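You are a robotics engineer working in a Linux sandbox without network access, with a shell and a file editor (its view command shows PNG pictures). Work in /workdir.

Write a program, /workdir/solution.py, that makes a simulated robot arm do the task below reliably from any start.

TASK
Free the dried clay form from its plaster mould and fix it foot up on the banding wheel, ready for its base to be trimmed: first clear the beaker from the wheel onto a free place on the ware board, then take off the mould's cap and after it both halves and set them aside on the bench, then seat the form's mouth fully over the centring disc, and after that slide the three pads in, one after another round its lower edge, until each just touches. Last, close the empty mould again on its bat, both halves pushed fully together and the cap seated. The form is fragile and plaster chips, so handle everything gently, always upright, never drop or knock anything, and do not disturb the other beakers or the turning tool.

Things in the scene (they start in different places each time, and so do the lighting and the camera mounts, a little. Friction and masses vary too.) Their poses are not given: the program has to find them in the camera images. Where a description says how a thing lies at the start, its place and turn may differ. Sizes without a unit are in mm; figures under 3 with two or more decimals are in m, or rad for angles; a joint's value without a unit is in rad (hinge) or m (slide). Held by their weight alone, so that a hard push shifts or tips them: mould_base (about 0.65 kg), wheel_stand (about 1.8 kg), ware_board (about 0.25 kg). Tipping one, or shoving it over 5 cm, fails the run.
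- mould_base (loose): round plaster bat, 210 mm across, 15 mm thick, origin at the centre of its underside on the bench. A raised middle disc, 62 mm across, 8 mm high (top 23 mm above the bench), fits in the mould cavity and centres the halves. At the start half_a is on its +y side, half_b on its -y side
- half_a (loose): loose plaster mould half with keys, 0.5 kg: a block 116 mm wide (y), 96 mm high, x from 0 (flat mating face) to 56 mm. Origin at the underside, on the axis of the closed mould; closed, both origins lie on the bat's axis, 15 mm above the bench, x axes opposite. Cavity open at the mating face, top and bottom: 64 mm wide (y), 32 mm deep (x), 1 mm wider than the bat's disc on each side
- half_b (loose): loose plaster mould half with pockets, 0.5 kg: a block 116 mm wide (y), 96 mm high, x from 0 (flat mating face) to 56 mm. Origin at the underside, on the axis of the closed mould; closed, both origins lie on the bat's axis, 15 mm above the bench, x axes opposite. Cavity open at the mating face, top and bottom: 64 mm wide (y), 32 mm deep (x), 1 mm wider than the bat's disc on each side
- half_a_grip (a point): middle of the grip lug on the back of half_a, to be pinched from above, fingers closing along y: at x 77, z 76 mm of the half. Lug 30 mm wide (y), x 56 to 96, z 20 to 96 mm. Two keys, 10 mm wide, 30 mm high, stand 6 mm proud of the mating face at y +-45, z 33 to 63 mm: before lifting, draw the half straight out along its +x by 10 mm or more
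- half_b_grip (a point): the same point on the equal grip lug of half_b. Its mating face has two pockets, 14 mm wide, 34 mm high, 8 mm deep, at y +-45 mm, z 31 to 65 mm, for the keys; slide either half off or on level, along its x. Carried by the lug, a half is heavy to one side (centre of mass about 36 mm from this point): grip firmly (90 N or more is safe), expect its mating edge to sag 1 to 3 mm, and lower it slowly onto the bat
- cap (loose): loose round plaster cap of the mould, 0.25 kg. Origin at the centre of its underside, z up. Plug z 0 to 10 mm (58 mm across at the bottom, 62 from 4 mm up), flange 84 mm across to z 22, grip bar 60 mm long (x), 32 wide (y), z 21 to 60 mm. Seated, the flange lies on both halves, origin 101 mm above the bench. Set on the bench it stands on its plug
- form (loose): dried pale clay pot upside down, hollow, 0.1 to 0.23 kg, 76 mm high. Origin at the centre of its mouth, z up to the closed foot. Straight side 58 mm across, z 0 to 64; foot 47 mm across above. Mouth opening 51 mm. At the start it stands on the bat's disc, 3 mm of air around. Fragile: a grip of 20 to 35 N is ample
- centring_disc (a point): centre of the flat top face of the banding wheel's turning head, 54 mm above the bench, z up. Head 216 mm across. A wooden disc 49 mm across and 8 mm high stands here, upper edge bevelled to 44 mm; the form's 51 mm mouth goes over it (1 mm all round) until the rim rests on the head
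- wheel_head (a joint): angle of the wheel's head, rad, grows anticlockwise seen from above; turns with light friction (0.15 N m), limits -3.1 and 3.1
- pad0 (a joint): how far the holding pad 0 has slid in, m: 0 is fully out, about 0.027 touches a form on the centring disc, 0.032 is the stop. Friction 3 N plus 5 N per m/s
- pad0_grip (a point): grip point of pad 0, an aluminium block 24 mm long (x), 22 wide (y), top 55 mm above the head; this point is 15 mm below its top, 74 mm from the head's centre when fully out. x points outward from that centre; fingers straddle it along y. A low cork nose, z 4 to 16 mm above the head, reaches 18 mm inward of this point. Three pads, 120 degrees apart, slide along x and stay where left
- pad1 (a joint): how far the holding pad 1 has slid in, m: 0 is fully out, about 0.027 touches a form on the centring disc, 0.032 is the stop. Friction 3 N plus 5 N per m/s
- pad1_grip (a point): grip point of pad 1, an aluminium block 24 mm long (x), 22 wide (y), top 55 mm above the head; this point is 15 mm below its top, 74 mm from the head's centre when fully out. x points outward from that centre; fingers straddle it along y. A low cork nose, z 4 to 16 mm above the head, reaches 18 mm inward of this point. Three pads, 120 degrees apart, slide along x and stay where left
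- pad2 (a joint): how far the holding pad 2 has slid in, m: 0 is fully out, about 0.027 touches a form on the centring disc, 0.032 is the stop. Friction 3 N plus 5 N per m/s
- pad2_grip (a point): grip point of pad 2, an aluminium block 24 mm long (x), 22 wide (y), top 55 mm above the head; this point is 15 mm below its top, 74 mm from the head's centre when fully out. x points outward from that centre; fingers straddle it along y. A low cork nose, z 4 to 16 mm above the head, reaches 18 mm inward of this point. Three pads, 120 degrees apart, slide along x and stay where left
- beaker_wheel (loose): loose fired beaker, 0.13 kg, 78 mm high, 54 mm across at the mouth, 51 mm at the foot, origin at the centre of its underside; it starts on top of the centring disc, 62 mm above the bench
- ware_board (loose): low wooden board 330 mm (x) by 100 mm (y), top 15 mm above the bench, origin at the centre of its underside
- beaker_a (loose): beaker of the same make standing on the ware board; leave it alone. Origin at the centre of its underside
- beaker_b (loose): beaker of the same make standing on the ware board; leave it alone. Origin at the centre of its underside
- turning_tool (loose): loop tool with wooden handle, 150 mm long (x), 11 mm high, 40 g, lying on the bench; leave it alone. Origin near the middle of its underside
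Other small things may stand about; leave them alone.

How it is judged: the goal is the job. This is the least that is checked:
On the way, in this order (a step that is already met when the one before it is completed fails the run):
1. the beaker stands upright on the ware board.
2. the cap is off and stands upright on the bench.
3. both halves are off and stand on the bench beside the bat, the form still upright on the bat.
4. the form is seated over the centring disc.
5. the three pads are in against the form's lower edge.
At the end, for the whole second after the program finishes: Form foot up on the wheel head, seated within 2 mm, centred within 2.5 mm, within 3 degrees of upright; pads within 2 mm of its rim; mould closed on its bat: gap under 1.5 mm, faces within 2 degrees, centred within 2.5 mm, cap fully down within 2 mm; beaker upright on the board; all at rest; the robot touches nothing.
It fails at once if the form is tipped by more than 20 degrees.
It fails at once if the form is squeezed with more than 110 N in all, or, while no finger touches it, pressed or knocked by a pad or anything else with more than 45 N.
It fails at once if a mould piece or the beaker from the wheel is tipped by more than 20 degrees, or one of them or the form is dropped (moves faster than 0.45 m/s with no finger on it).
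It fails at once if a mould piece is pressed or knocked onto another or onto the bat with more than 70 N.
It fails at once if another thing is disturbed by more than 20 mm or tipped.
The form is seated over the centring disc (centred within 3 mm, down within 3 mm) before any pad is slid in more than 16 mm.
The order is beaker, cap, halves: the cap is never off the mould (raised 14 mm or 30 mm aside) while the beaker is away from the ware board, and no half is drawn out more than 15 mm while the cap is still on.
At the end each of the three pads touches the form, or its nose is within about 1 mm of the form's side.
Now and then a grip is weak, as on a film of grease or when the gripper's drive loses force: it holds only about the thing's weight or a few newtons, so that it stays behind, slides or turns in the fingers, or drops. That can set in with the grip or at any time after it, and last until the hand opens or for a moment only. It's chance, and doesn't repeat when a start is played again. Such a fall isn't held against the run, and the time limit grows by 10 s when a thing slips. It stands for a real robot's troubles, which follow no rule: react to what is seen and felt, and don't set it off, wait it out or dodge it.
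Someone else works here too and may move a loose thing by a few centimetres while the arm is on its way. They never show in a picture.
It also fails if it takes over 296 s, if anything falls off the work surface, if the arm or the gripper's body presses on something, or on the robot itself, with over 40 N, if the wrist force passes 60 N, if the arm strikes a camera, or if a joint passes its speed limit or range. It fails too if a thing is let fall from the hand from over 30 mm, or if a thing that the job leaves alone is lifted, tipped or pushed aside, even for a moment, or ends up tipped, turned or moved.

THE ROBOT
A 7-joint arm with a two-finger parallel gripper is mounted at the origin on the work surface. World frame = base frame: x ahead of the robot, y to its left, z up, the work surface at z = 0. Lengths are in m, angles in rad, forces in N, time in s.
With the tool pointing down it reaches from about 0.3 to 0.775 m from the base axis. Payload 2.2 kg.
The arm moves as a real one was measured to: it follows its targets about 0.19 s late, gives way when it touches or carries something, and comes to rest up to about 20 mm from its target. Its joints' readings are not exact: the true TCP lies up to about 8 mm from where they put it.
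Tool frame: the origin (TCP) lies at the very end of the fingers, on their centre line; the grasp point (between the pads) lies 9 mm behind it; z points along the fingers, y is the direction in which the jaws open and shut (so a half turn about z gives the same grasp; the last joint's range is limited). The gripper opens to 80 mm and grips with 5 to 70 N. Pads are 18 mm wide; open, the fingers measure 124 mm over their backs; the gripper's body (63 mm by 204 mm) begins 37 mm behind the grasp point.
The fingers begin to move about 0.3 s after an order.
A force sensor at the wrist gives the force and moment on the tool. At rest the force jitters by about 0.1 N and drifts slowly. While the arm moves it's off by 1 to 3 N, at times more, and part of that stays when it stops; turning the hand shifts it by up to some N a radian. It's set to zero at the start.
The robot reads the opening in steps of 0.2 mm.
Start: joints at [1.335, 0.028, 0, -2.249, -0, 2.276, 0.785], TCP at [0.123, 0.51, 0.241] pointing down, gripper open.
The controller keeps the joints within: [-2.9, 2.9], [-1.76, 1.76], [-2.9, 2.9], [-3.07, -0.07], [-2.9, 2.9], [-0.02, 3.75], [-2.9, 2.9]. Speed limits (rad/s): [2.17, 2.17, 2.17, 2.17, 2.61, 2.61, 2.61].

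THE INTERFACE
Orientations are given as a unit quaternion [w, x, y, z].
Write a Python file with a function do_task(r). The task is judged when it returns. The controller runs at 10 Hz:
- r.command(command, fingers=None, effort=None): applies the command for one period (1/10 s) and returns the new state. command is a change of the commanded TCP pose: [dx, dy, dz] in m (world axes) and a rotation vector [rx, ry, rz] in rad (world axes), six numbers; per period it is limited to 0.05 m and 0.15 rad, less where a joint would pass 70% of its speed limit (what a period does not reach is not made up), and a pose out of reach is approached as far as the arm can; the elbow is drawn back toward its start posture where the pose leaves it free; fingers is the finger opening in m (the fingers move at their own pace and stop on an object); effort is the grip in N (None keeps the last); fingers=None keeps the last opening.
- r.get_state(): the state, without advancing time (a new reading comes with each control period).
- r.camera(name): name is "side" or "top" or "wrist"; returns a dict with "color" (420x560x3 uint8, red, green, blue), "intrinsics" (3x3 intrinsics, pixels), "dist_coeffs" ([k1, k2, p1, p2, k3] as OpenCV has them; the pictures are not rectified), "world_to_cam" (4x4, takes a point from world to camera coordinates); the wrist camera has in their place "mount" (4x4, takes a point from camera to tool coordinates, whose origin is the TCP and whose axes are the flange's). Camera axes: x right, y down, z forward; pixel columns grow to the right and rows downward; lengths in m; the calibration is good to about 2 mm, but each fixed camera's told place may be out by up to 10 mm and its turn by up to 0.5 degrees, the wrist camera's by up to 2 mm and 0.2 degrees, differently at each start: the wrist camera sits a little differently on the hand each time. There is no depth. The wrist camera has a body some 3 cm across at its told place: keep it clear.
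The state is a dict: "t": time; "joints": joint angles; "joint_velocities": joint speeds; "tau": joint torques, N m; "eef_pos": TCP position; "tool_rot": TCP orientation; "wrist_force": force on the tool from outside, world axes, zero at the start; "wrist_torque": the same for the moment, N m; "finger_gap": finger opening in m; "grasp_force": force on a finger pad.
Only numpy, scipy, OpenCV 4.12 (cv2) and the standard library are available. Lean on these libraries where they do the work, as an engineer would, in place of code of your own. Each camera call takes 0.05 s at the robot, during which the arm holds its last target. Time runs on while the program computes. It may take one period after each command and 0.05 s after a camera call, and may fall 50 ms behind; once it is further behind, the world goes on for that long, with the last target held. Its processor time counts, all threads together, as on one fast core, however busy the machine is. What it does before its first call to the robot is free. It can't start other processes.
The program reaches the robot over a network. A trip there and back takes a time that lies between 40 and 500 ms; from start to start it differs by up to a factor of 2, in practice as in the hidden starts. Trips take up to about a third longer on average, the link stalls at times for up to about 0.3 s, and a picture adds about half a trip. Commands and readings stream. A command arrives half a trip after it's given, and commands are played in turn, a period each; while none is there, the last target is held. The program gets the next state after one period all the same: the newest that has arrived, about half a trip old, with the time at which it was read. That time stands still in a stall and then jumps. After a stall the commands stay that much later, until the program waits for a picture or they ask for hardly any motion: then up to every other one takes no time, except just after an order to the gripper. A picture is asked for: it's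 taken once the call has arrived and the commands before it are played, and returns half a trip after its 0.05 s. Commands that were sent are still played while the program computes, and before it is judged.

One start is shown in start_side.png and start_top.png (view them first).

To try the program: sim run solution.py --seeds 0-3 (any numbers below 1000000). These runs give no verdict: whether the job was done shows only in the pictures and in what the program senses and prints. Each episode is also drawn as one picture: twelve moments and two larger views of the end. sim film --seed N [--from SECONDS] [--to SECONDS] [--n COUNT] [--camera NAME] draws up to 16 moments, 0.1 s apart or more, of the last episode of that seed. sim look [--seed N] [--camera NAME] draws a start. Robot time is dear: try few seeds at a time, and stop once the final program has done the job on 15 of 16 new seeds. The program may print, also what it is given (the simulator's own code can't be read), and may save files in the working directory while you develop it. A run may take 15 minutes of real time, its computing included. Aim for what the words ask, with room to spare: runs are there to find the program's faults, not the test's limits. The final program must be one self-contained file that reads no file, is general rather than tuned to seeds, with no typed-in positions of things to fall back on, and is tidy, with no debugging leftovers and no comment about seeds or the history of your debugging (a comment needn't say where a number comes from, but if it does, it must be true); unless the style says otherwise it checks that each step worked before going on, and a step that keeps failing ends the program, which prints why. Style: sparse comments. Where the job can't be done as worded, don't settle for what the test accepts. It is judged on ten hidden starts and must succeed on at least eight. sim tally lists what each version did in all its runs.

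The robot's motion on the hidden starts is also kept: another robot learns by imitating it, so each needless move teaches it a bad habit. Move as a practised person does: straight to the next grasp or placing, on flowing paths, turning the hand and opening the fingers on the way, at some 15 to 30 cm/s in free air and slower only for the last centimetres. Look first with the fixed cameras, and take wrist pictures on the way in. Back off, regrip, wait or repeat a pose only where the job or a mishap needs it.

View /workdir/start_side.png

View /workdir/start_top.png

```bash
cd /workdir; ls -la; sim --help; sim run --help; sim look --help; sim film --help; nproc; python3 -V; python3 -c "import numpy,scipy,cv2;print(numpy.__version__,scipy.__version__,cv2.__version__)"; pip list 2>/dev/null
```

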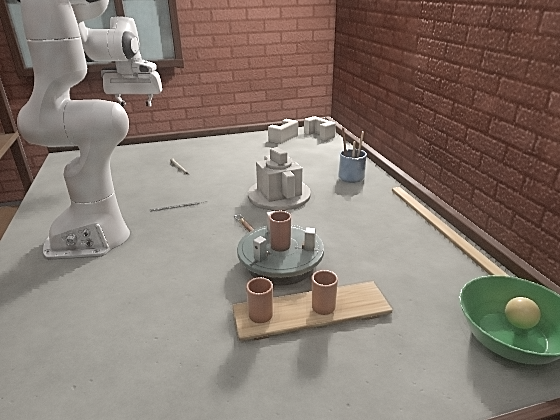

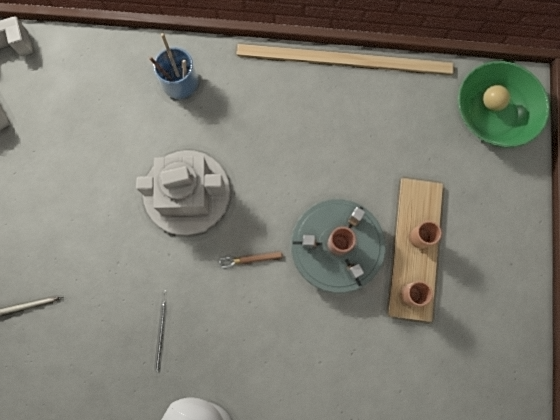

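```text
total 664
drwxr-xr-x  3 agent agent   4096 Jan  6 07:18 .
drwxr-xr-x 23 root  root    4096 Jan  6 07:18 ..
drwxr-xr-x  2 agent agent   4096 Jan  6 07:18 pics
-rw-r--r--  1 agent agent 365061 Jan  1  1970 start_side.png
-rw-r--r--  1 agent agent 297511 Jan  1  1970 start_top.png
usage: sim [-h] {run,look,film,tally} ...

positional arguments:
  {run,look,film,tally}

options:
  -h, --help            show this help message and exit
usage: sim run [-h] [--seeds SEEDS] [--film] program

positional arguments:
  program

options:
  -h, --help     show this help message and exit
  --seeds SEEDS
  --film
usage: sim look [-h] [--seed SEED] [--camera CAMERA]

options:
  -h, --help       show this help message and exit
  --seed SEED
  --camera CAMERA
usage: sim film [-h] [--seed SEED] [--from START] [--to STOP] [--n N]
                [--camera CAMERA]

options:
  -h, --help       show this help message and exit
  --seed SEED
  --from START
  --to STOP
  --n N
  --camera CAMERA
4
Python 3.13.15
2.3.5 1.16.1 4.12.0
```

```bash
cd /workdir; mkdir -p data dev; cat > dev/grab.py <<'E'
import numpy as np, cv2, pickle, time, os
def do_task(r):
    s=r.get_state(); 
    out={'state':s}
    for n in ['top','side','wrist']:
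        c=r.camera(n); out[n]=c
        print(n,{k:(np.round(v,4).tolist() if k!='color' else v.shape) for k,v in c.items()}, r.get_state()['t'])
    print(s)
    k=len([f for f in os.listdir('/workdir/data') if f.startswith('g_')])
    pickle.dump(out,open('/workdir/data/g_%d_%d.pkl'%(k,os.getpid()),'wb'))
E
time sim run dev/grab.py --seeds 0-1; ls data pics; sim tally
```

```bash
cd /workdir; time sim look --seed 2; sim look --seed 3 --camera top; ls pics
```

```text
seed 0: ran (1.99 s)
  peaks (forces smoothed over 0.04 s; joint_speed as a share of its limit): {'wrist_N': 0.03, 'joint_speed': 0.0}
  printed:
    top {'color': (420, 560, 3), 'intrinsics': [[526.2882, 0.0, 273.9665], [0.0, 526.2882, 211.9384], [0.0, 0.0, 1.0]], 'dist_coeffs': [-0.0366, 0.0, 0.0, 0.0, 0.0], 'world_to_cam': [[0.008, -1.0, 0.0005, -0.1375], [-0.9816, -0.008, -0.1907, 0.4905], [0.1907, 0.001, -0.9816, 1.1497], [0.0, 0.0, 0.0, 1.0]]} 0.1833
    side {'color': (420, 560, 3), 'intrinsics': [[419.178, 0.0, 276.4691], [0.0, 419.178, 206.6446], [0.0, 0.0, 1.0]], 'dist_coeffs': [-0.0012, 0.0, 0.0, 0.0, 0.0], 'world_to_cam': [[0.9606, -0.2776, -0.0159, -0.5004], [-0.1455, -0.4533, -0.8794, 0.0823], [0.2369, 0.8471, -0.4758, 1.1952], [0.0, 0.0, 0.0, 1.0]]} 0.4
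    wrist {'color': (420, 560, 3), 'intrinsics': [[396.0494, 0.0, 277.4715], [0.0, 396.0494, 212.8475], [0.0, 0.0, 1.0]], 'dist_coeffs': [-0.0273, 0.0, 0.0, 0.0, 0.0], 'mount': [[-0.0005, -0.9242, -0.3819, 0.0842], [1.0, 0.0001, -0.0016, 0.0092], [0.0016, -0.3819, 0.9242, -0.0921], [0.0, 0.0, 0.0, 1.0]]} 0.6333
    {'t': 0.0, 'joints': array([ 1.33487577e+00,  3.33270993e-02,  1.46136350e-04, -2.24814303e+00,
           -6.31909957e-06,  2.27625523e+00,  7.85445619e-01]), 'joint_velocities': array([-1.74189223e-03, -1.09018691e-03, -1.40872440e-03, -4.02293676e-05,
            9.50076295e-04,  3.30471340e-03,  2.35818130e-04]), 'tau': array([-2.61800430e-03, -3.01686824e+01,  4.21485815e-02,  2.13148611e+01,
            4.72360571e-01,  2.43332317e+00, -9.56873986e-02]), 'eef_pos': array([0.12256811, 0.51018342, 0.2384479 ]), 'tool_rot': array([ 0.00161412,  0.78537602,  0.61901349, -0.00204778]), 'wrist_force': array([0., 0., 0.]), 'wrist_torque': array([-0.00402182, -0.00260146, -0.00604945]), 'grasp_force': 0.0, 'finger_gap': 0.080541}
seed 1: ran (1.96 s)
  peaks (forces smoothed over 0.04 s; joint_speed as a share of its limit): {'wrist_N': 0.03, 'joint_speed': 0.0}
  printed:
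    top {'color': (420, 560, 3), 'intrinsics': [[526.2882, 0.0, 273.9665], [0.0, 526.2882, 211.9384], [0.0, 0.0, 1.0]], 'dist_coeffs': [-0.0366, 0.0, 0.0, 0.0, 0.0], 'world_to_cam': [[-0.1278, -0.9918, -0.0042, -0.0737], [-0.9721, 0.1261, -0.1979, 0.5024], [0.1968, -0.0212, -0.9802, 1.124], [0.0, 0.0, 0.0, 1.0]]} 0.1583
    side {'color': (420, 560, 3), 'intrinsics': [[419.178, 0.0, 276.4691], [0.0, 419.178, 206.6446], [0.0, 0.0, 1.0]], 'dist_coeffs': [-0.0012, 0.0, 0.0, 0.0, 0.0], 'world_to_cam': [[0.9695, -0.2449, -0.0079, -0.4878], [-0.1211, -0.451, -0.8843, 0.0802], [0.213, 0.8583, -0.4669, 1.2044], [0.0, 0.0, 0.0, 1.0]]} 0.3667
    wrist {'color': (420, 560, 3), 'intrinsics': [[396.0494, 0.0, 277.4715], [0.0, 396.0494, 212.8475], [0.0, 0.0, 1.0]], 'dist_coeffs': [-0.0273, 0.0, 0.0, 0.0, 0.0], 'mount': [[-0.0005, -0.9242, -0.3819, 0.0842], [1.0, 0.0001, -0.0016, 0.0092], [0.0016, -0.3819, 0.9242, -0.0921], [0.0, 0.0, 0.0, 1.0]]} 0.6083
    {'t': 0.0, 'joints': array([ 1.33490494e+00,  3.33538312e-02,  1.05457661e-04, -2.24817207e+00,
            1.92076955e-06,  2.27633238e+00,  7.85387964e-01]), 'joint_velocities': array([-0.00149528, -0.00046387,  0.00180885,  0.00141873,  0.00116177,
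            0.00202459,  0.00071898]), 'tau': array([-2.03200443e-03, -3.01643220e+01,  4.42447826e-02,  2.13200517e+01,
            4.76244755e-01,  2.43499787e+00, -9.57556707e-02]), 'eef_pos': array([0.12257382, 0.5101847 , 0.23842804]), 'tool_rot': array([ 0.0016055 ,  0.78536342,  0.61902953, -0.00204096]), 'wrist_force': array([0., 0., 0.]), 'wrist_torque': array([ 0.00596966, -0.0136583 ,  0.00404095]), 'grasp_force': 0.0, 'finger_gap': 0.080541}
2 run
data:
g_0_882.pkl
g_1_881.pkl

pics:
version 1, dev/grab.py: 2 runs, on seeds 0-1; peak wrist force 0 N, highest fall 0 mm, largest shift of a thing to be left alone 0 mm
The program as it stands hasn't run.

real	0m4.212s
user	0m0.014s
sys	0m0.014s
```

```text
picture: /workdir/pics/look_1.png
picture: /workdir/pics/look_2.png
look_1.png
look_2.png

real	0m2.255s
user	0m0.017s
sys	0m0.013s
```

View /workdir/pics/look_1.png

```bash
cd /workdir; cat > /tmp/v.py <<'E'
import pickle,cv2,numpy as np,glob
for i,f in enumerate(sorted(glob.glob('data/g_*'))):
    d=pickle.load(open(f,'rb'))
    for n in ['top','side','wrist']:
        cv2.imwrite(f'/tmp/{n}{i}.png',cv2.resize(d[n]['color'][...,::-1],None,fx=3,fy=3,interpolation=cv2.INTER_CUBIC))
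E
python3 /tmp/v.py
```

View /tmp/top0.png

View /tmp/side0.png

View /tmp/wrist0.png

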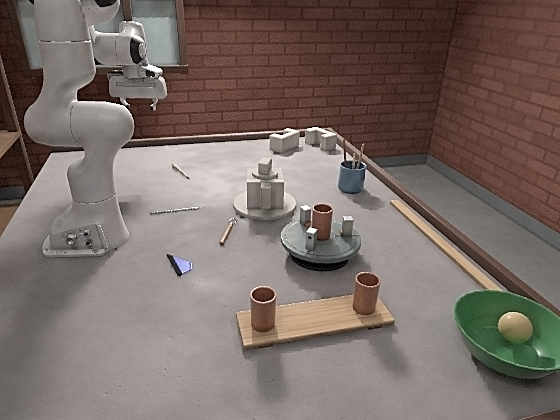

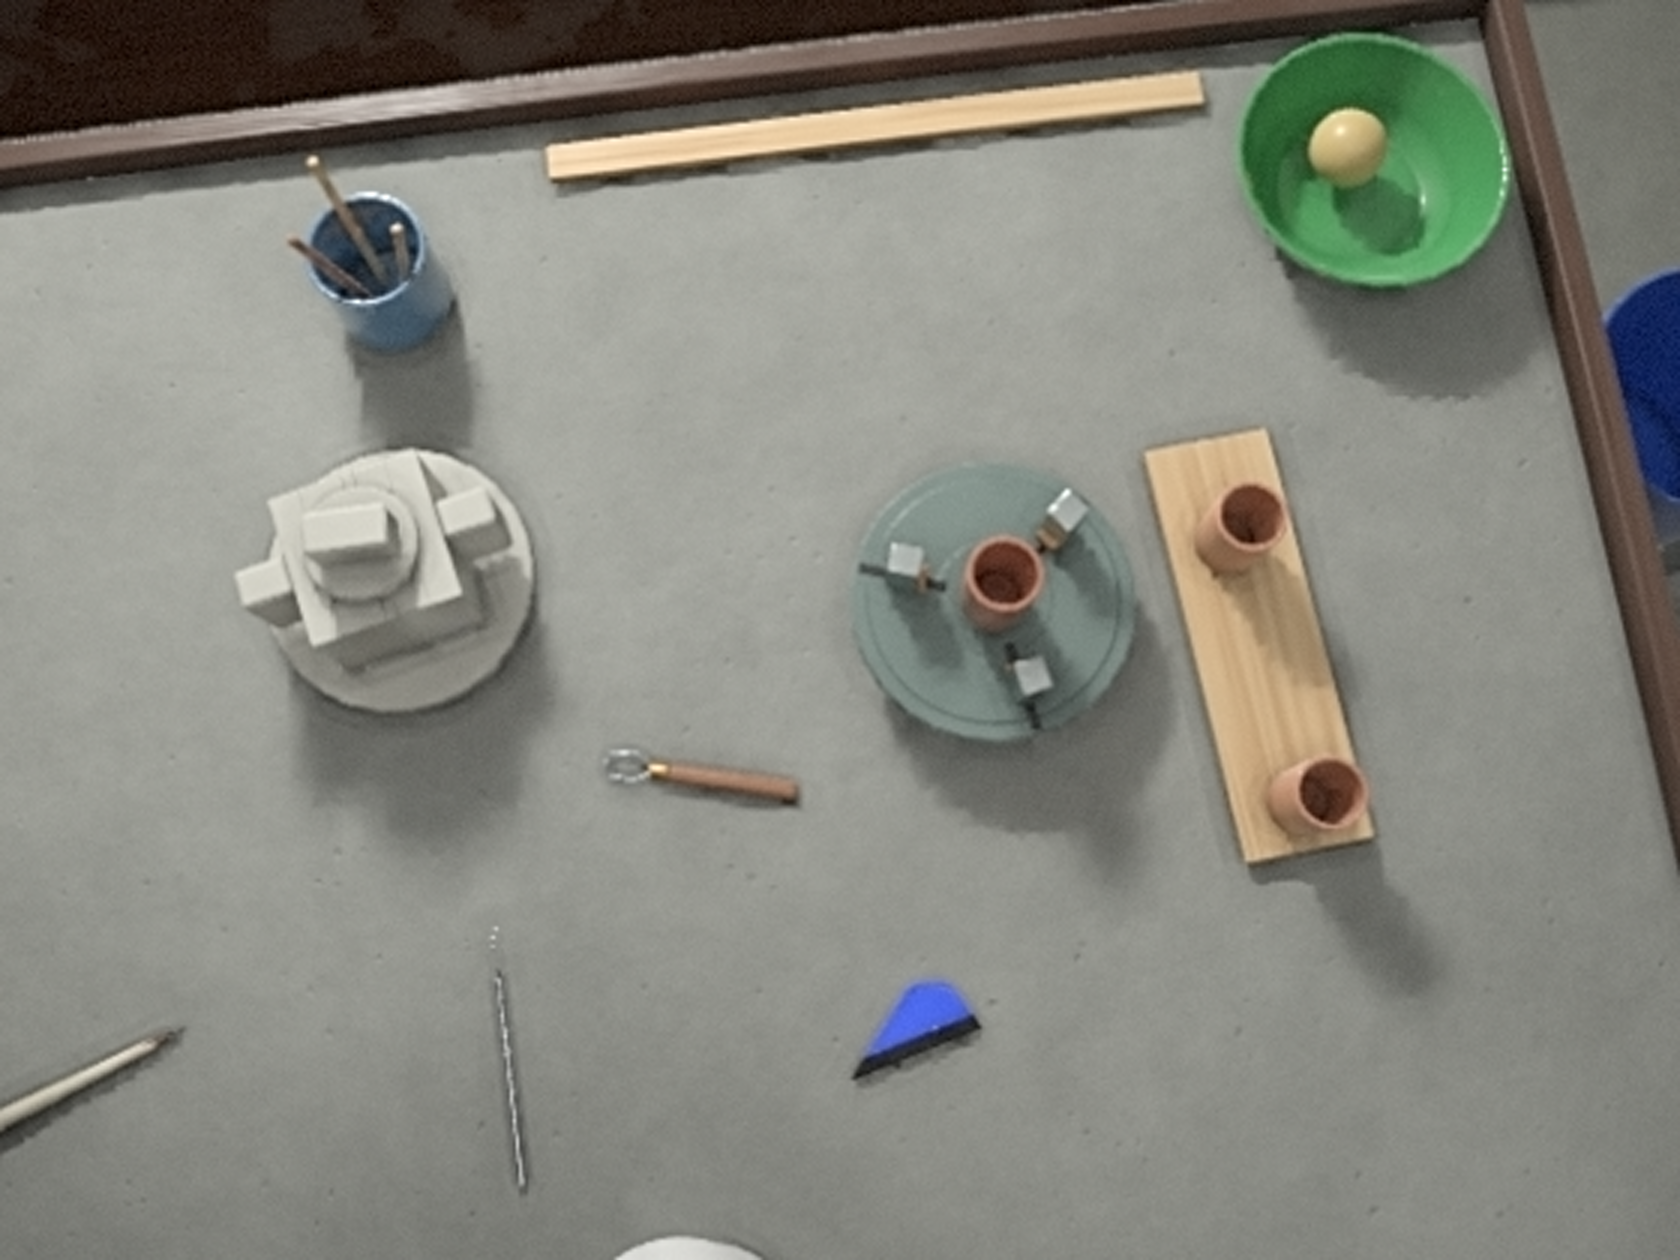

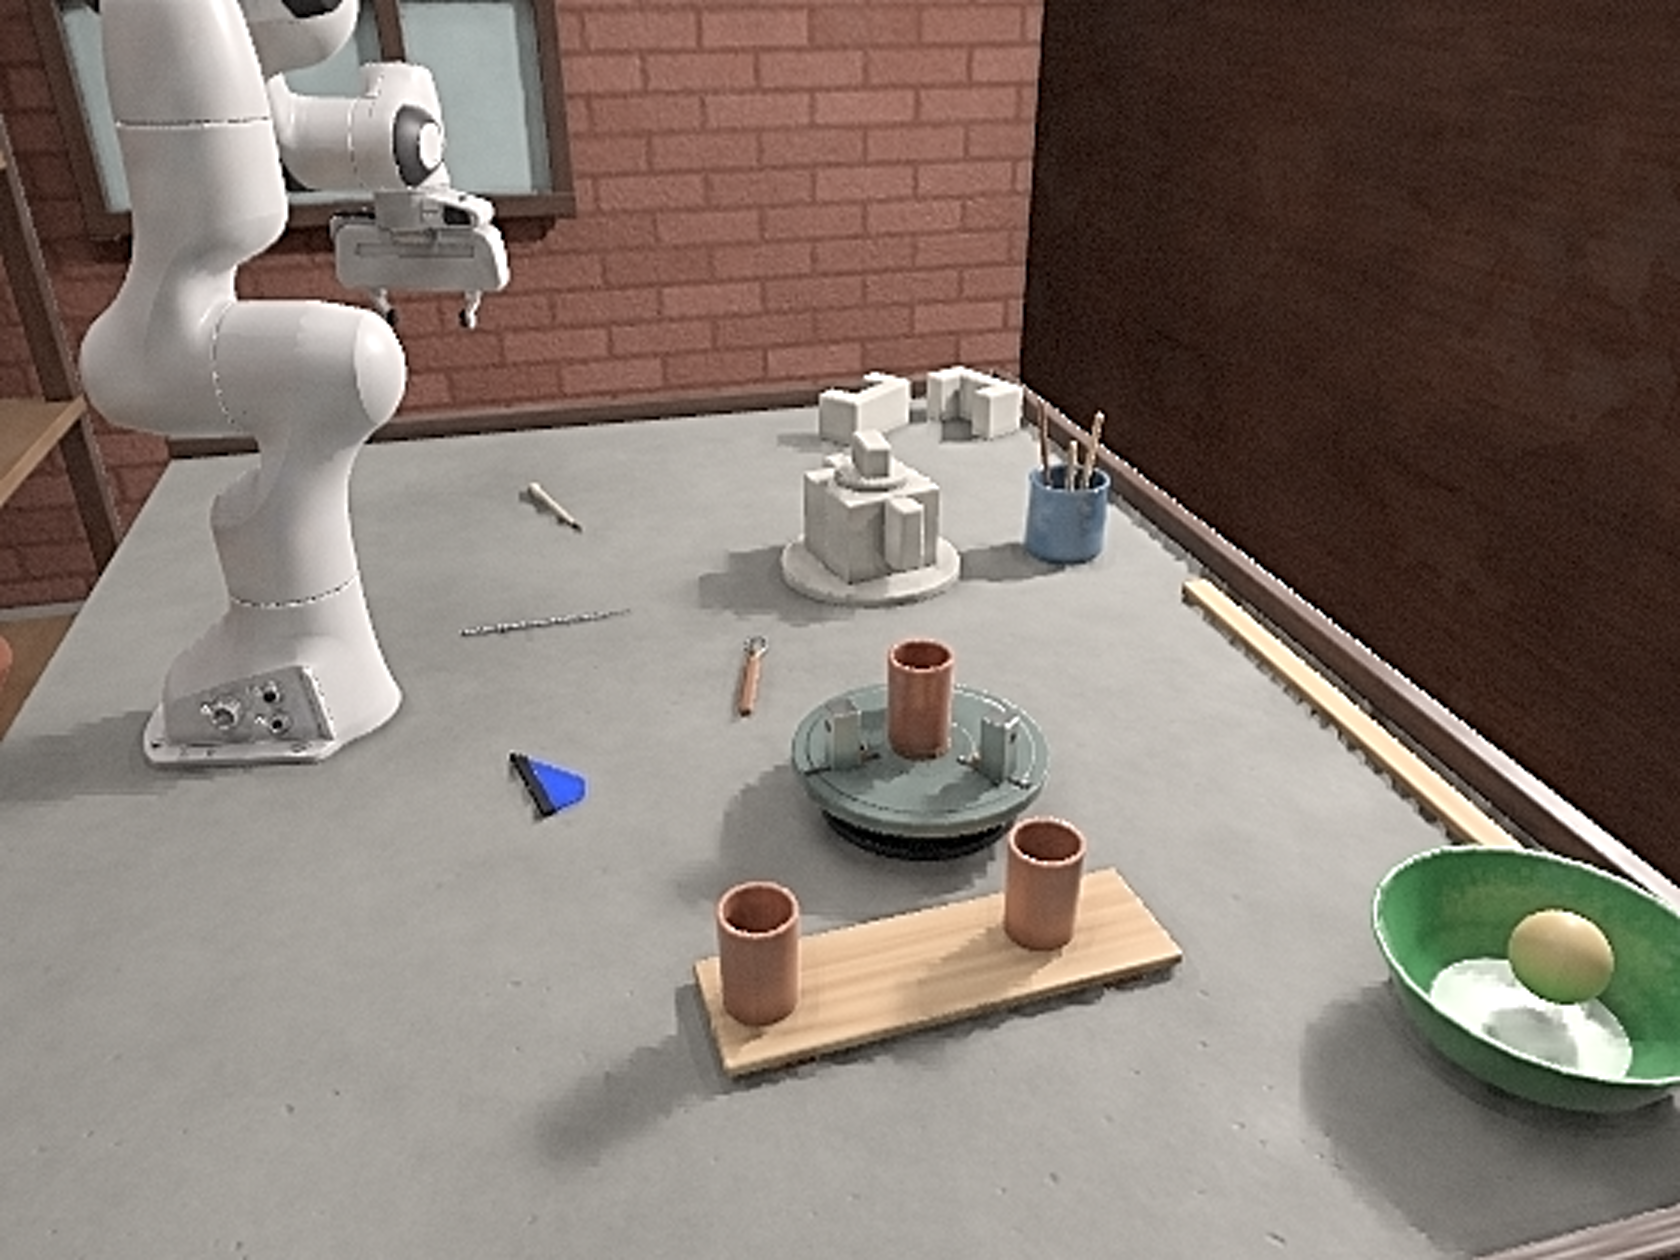

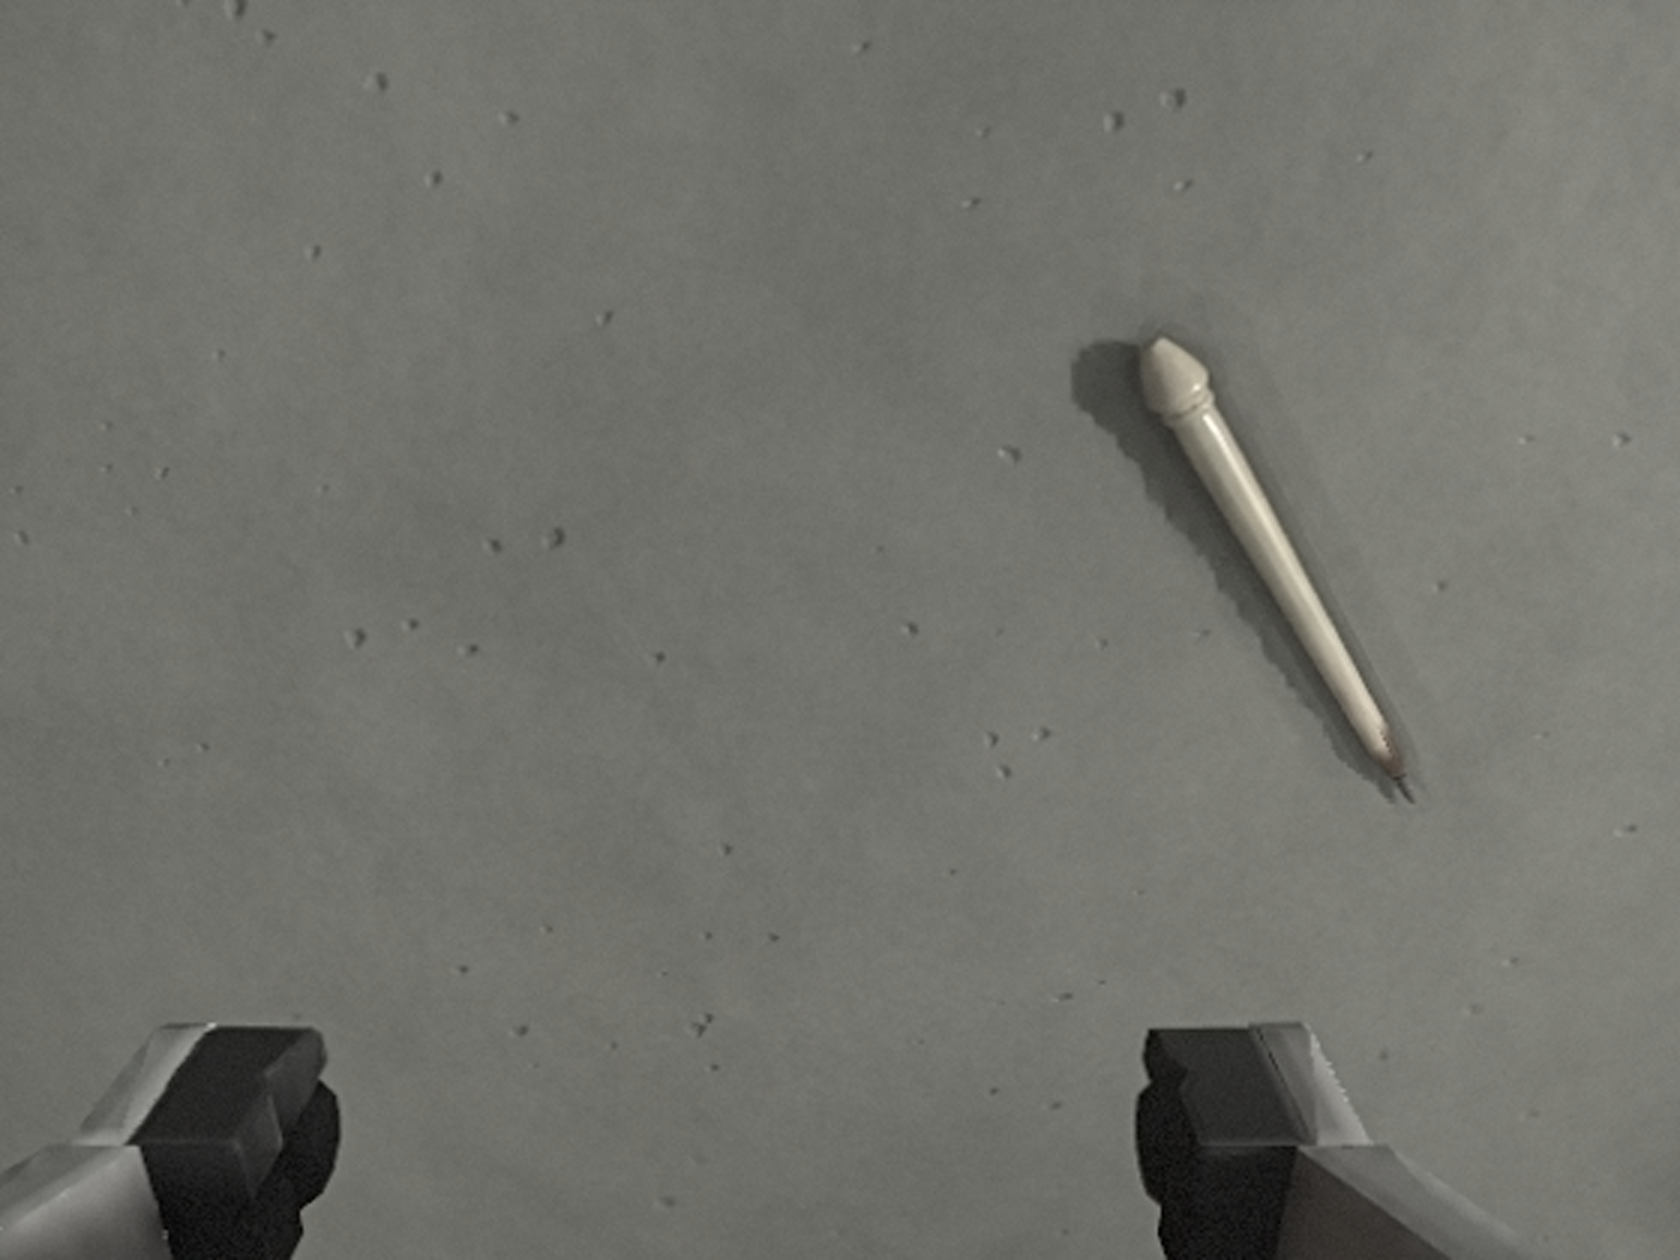

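```bash
cd /workdir; rm data/g_*; cat > dev/grab.py <<'E'
import numpy as np, pickle, os, hashlib
def do_task(r):
    out={}
    for n in ['top','side','wrist']:
        out[n]=r.camera(n)
    out['state']=r.get_state()
    h=hashlib.md5(np.asarray(out['top']['world_to_cam']).tobytes()).hexdigest()[:6]
    print('ID',h,out['state']['t'])
    pickle.dump(out,open('/workdir/data/g_%s.pkl'%h,'wb'))
E
sim run dev/grab.py --seeds 0-23 > /tmp/o.txt; python3 - <<'E'
import re,os,pickle,cv2,numpy as np
t=open('/tmp/o.txt').read()
for s,h,tt in re.findall(r'seed (\d+):.*?ID (\w+) (\S+)',t,re.S):
    os.rename(f'data/g_{h}.pkl',f'data/start{s}.pkl'); print(s,tt,end='; ')
for k in range(2):
    ims=[pickle.load(open(f'data/start{s}.pkl','rb'))['top']['color'][...,::-1] for s in range(12*k,12*k+12)]
    cv2.imwrite(f'/tmp/m{k}.png',np.vstack([np.hstack(ims[i*3:i*3+3]) for i in range(4)]))
E
```

View /tmp/m0.png

View /tmp/m1.png

```text
0 0.6333; 1 0.6083; 2 0.7167; 3 0.65; 4 0.6917; 5 0.5833; 6 0.8083; 7 0.5083; 8 0.5417; 9 0.85; 10 0.7333; 11 0.5167; 12 0.6; 13 0.625; 14 0.6667; 15 0.5167; 16 0.7083; 17 0.5917; 18 0.7083; 19 0.7833; 20 0.8333; 21 0.5167; 22 0.7917; 23 0.65;
```

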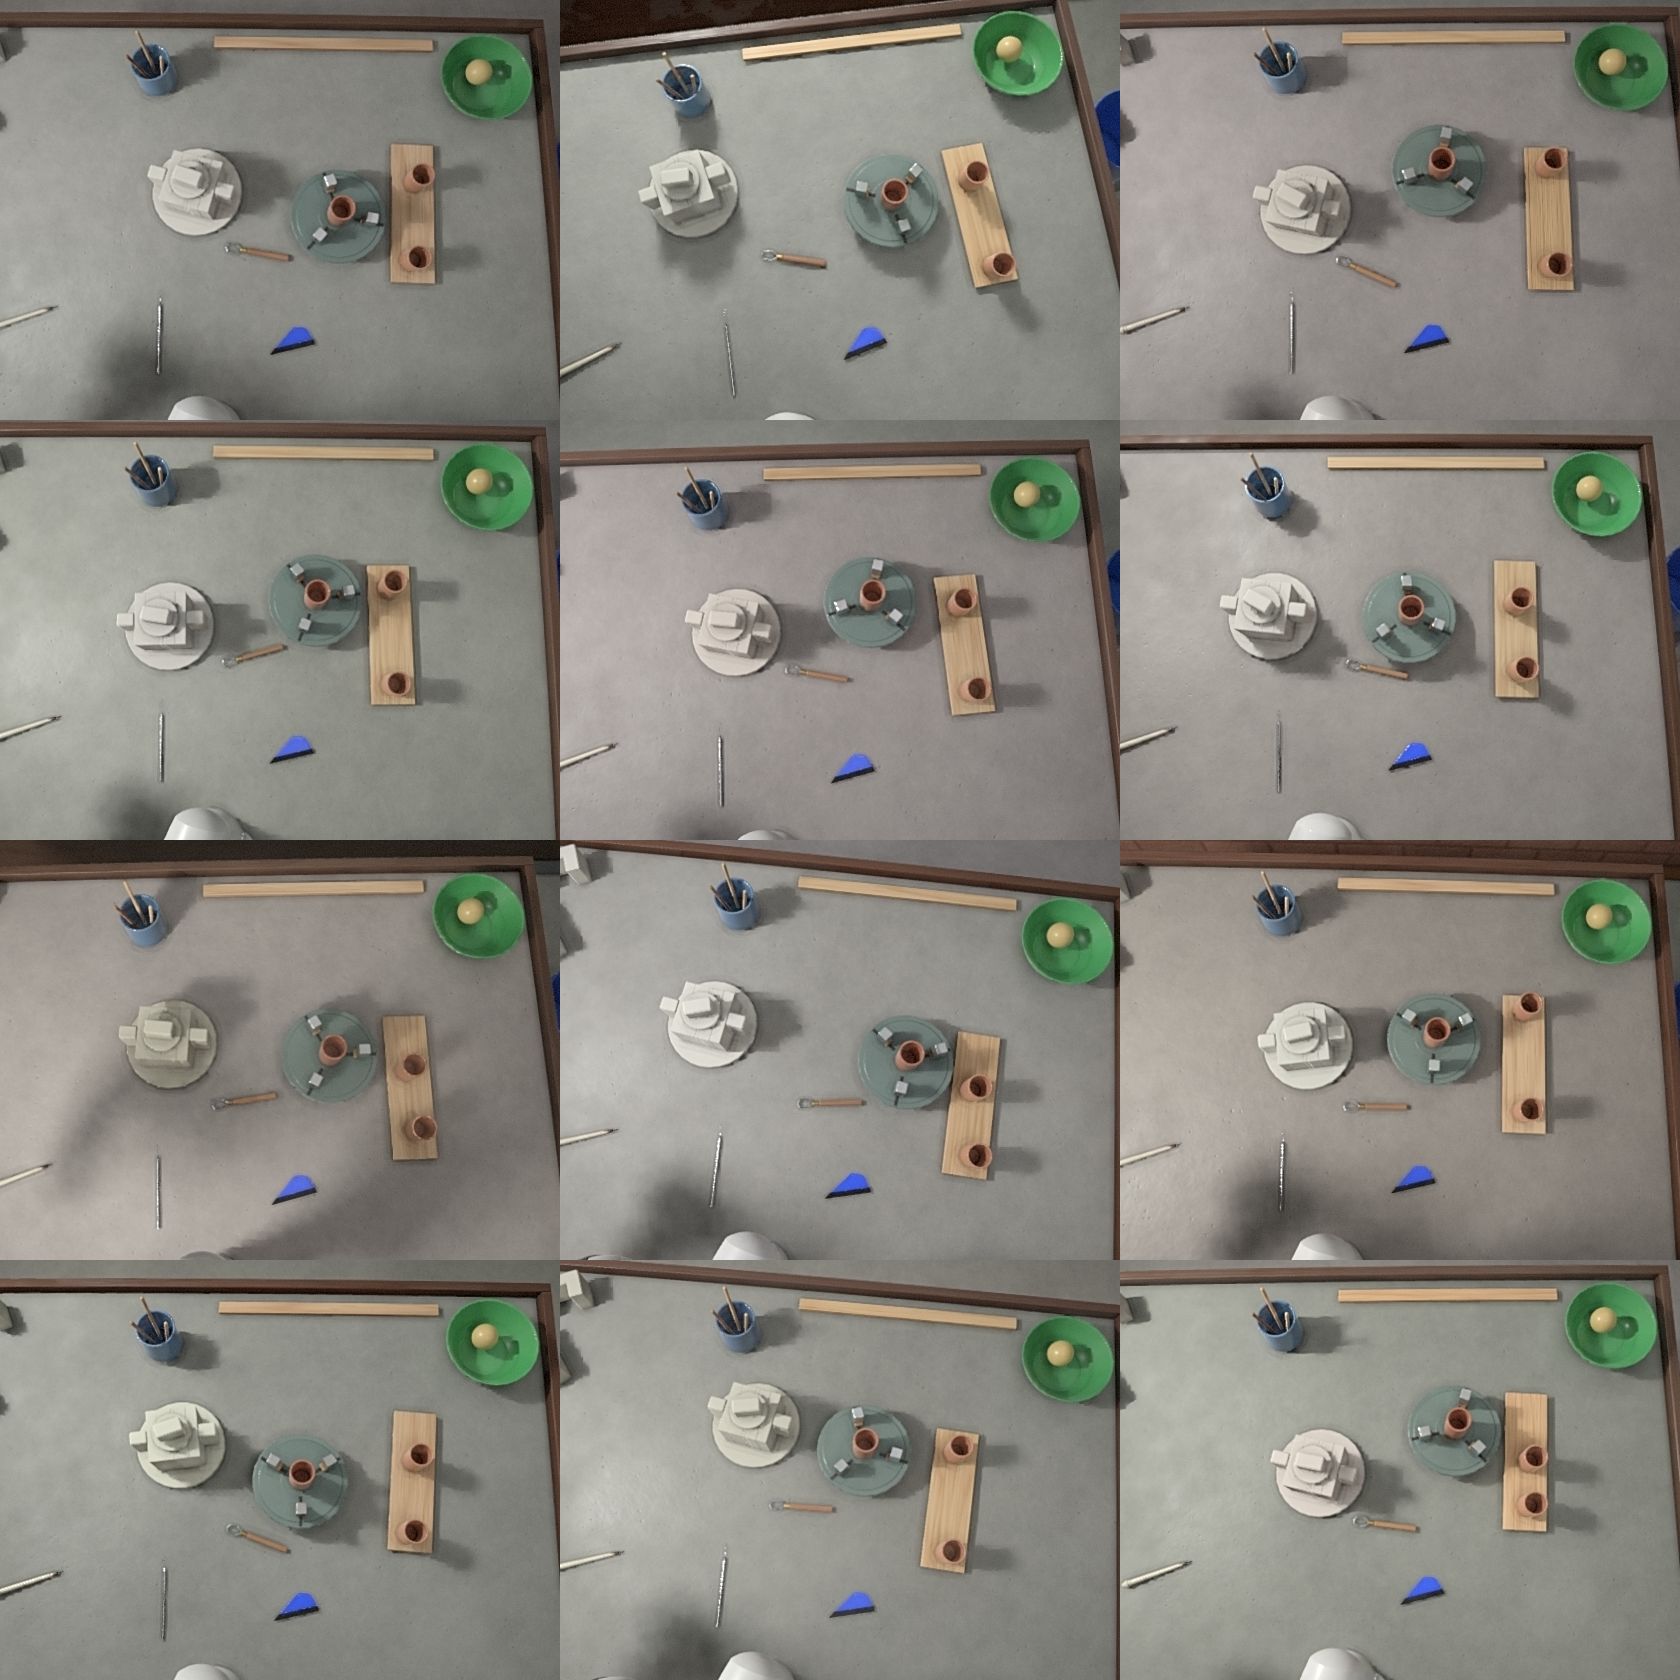

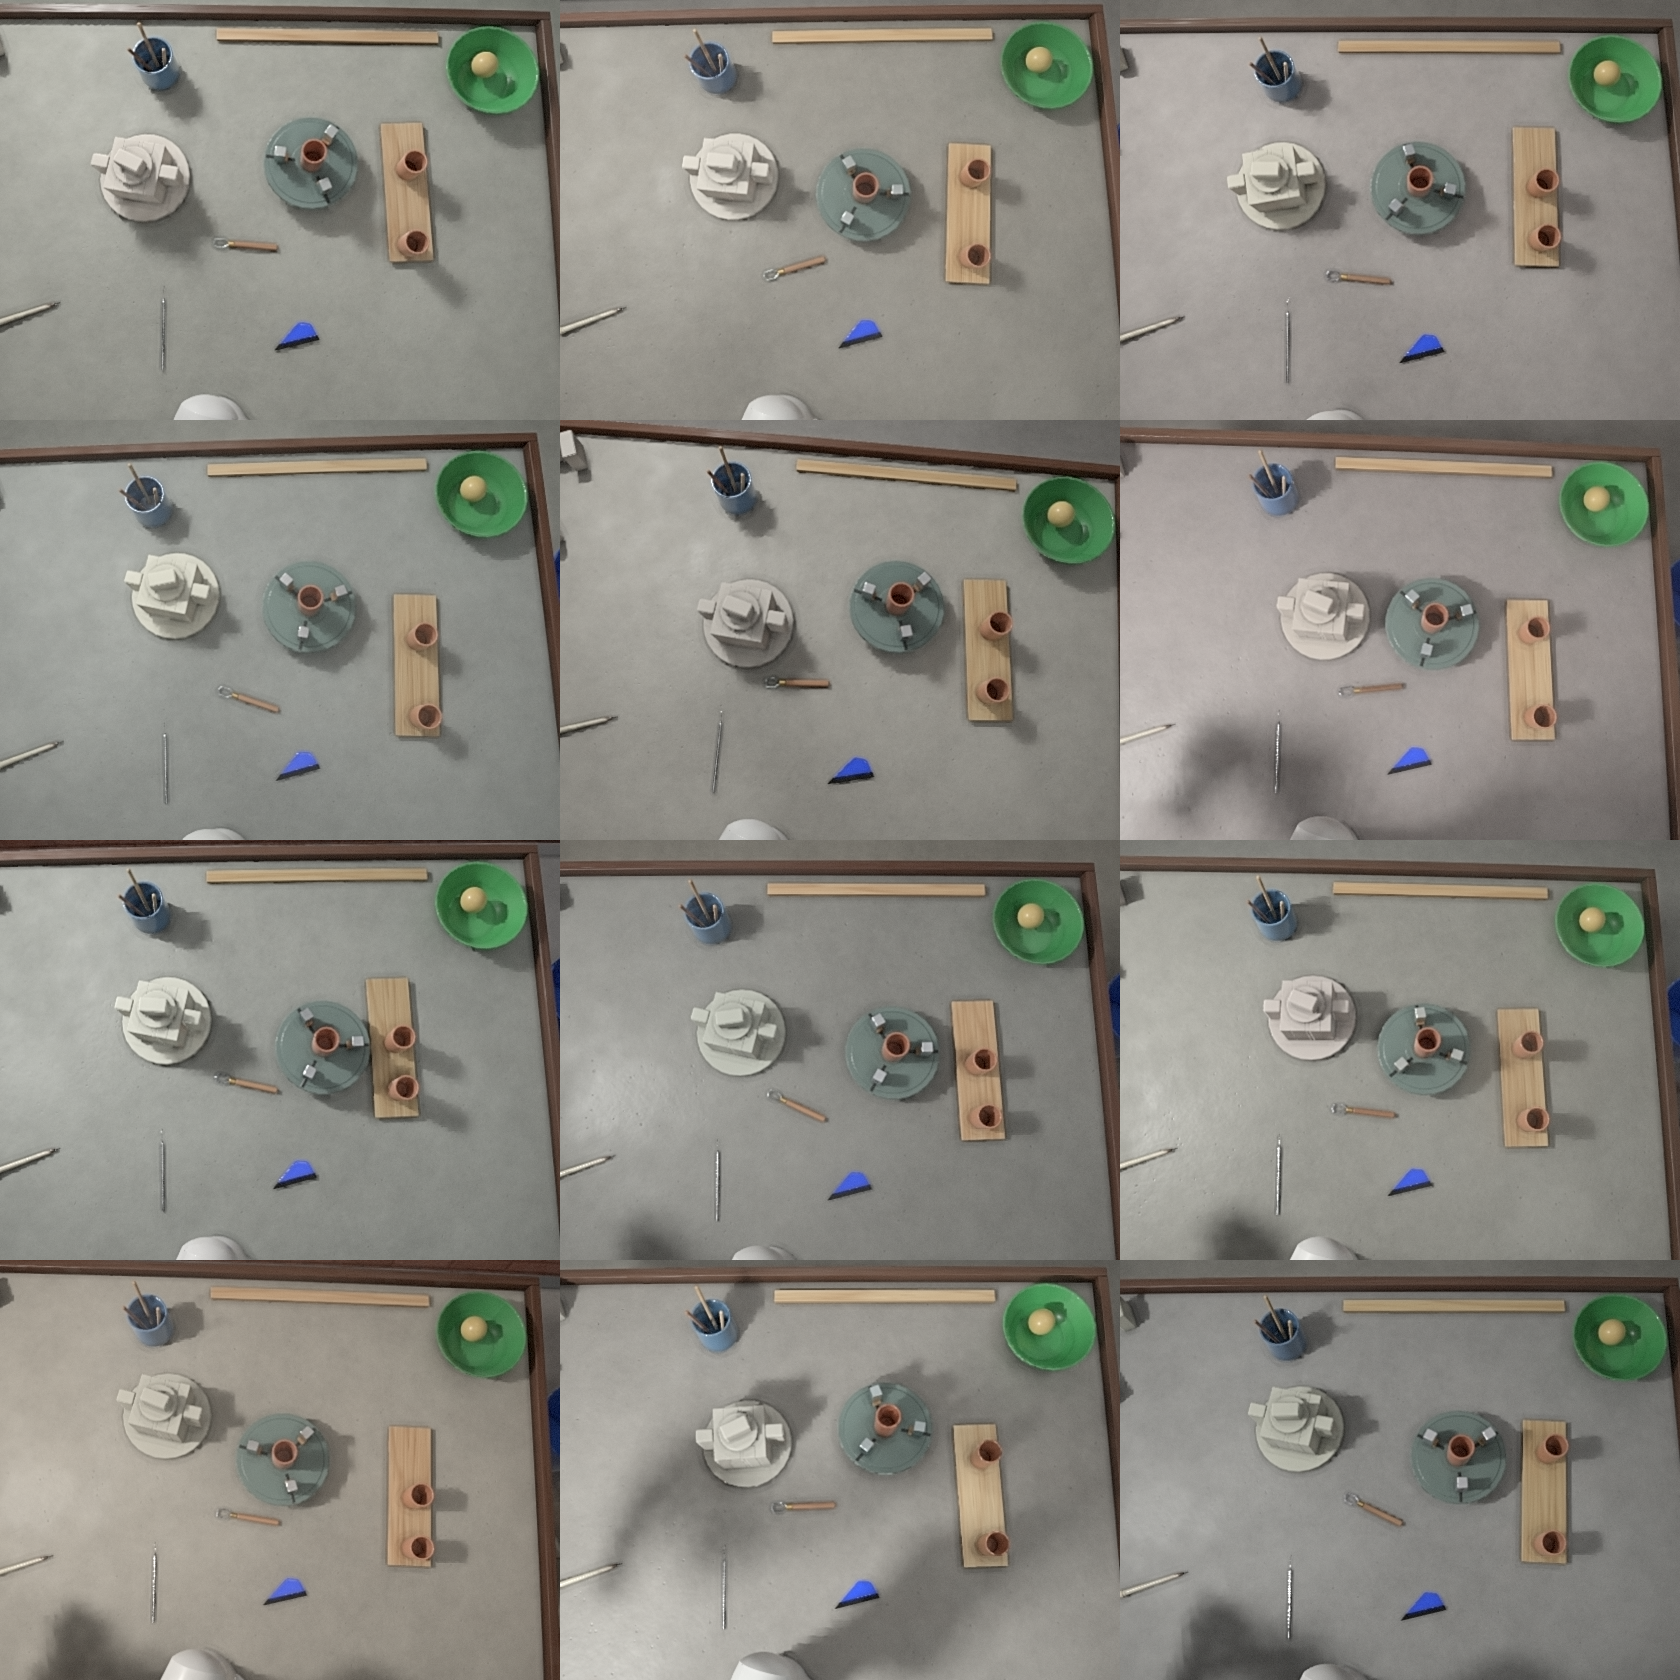

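```bash
cd /workdir; python3 - <<'E'
import pickle,cv2,numpy as np
c=pickle.load(open('data/start0.pkl','rb'))['top']
def bp(u,v,z):
    T=np.linalg.inv(c['world_to_cam']); x=cv2.undistortPoints(np.array([[[u,v]]],float),np.array(c['intrinsics']),np.array(c['dist_coeffs']))[0,0]
    d=T[:3,:3]@[x[0],x[1],1]; return T[:3,3]+d*(z-T[2,3])/d[2]
print(bp(197,192,.015),bp(338,216,.054),bp(413,213,.015),np.linalg.inv(c['world_to_cam'])[:3,3])
c=pickle.load(open('data/start0.pkl','rb'))['side'];print(np.linalg.inv(c['world_to_cam'])[:3,3])
E
cat > dev/sysid.py <<'E'
import numpy as np, pickle
from scipy.spatial.transform import Rotation as Ro
def do_task(r):
    log=[];pics=[]
    s=r.get_state()
    P=np.array([0.123,0.51,0.241]); Y=[1.335]
    def step(p,yaw,f=None):
        d=np.r_[p-P,0,0,yaw-Y[0]]; P[:]=p; Y[0]=yaw
        s=r.command(d,fingers=f); log.append((P.copy(),yaw,s,f))
    def move(p,yaw,T,lin=False):
        p0=P.copy();y0=Y[0];n=int(T*10)
        for i in range(1,n+1):
            u=i/n; u=u if lin else u**3*(10-15*u+6*u*u)
            step(p0+(np.array(p)-p0)*u,y0+(yaw-y0)*u)
    def wait(T,f=None):
        for i in range(int(T*10)): step(P.copy(),Y[0],f)
    def pic():
        a=r.get_state(); c=r.camera('wrist'); b=r.get_state(); pics.append((c,a,b,len(log)))
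    wait(.5)
    move([.52,-.26,.27],0,4); pic(); wait(1.5); pic()
    move([.52,-.26,.19],0,1); pic(); wait(1); pic()
    move([.5,-.46,.19],0,1.5); wait(1); pic()
    move([.56,.07,.27],1.4,3); wait(1.5); pic()
    move([.56,.07,.20],1.4,1); wait(1); pic()
    move([.57,.15,.16],1.4,1.2); wait(1); pic()
    move([.57,.30,.12],1.4,1.2); wait(1.5)
    for ax in range(3):
        for sg in (1,-1):
            p=P.copy(); p[ax]+=sg*.03; move(p,1.4,3,True); wait(1)
    for sg in (1,-1):
        move(P.copy(),Y[0]+sg*.15,2,True); wait(1)
    for ax in range(3):
        for sg in (1,-1):
            p=P.copy(); p[ax]+=sg*.02; move(p,1.4,.1,True); wait(1.5)
    wait(2.5,0.0); pic(); wait(1.5,0.04); pic(); wait(1.5,0.08)
    pickle.dump((log,pics),open('/workdir/data/sysid.pkl','wb'))
E
time sim run dev/sysid.py --seeds 0
```

```text
[0.54425121 0.04814869 0.015     ] [ 0.4821286  -0.27831702  0.054     ] [ 0.4979903  -0.45918253  0.015     ] [ 0.26334318 -0.13479113  1.22217865]
[ 0.20953378 -1.11403257  0.6330858 ]
seed 0: ran (70.91 s)
  peaks (forces smoothed over 0.04 s; joint_speed as a share of its limit): {'wrist_N': 1.18, 'joint_speed': 0.36}
seed 0 drawn, picture: /workdir/pics/film_27_0.png
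1 run

real	0m53.770s
user	0m0.017s
sys	0m0.008s
```

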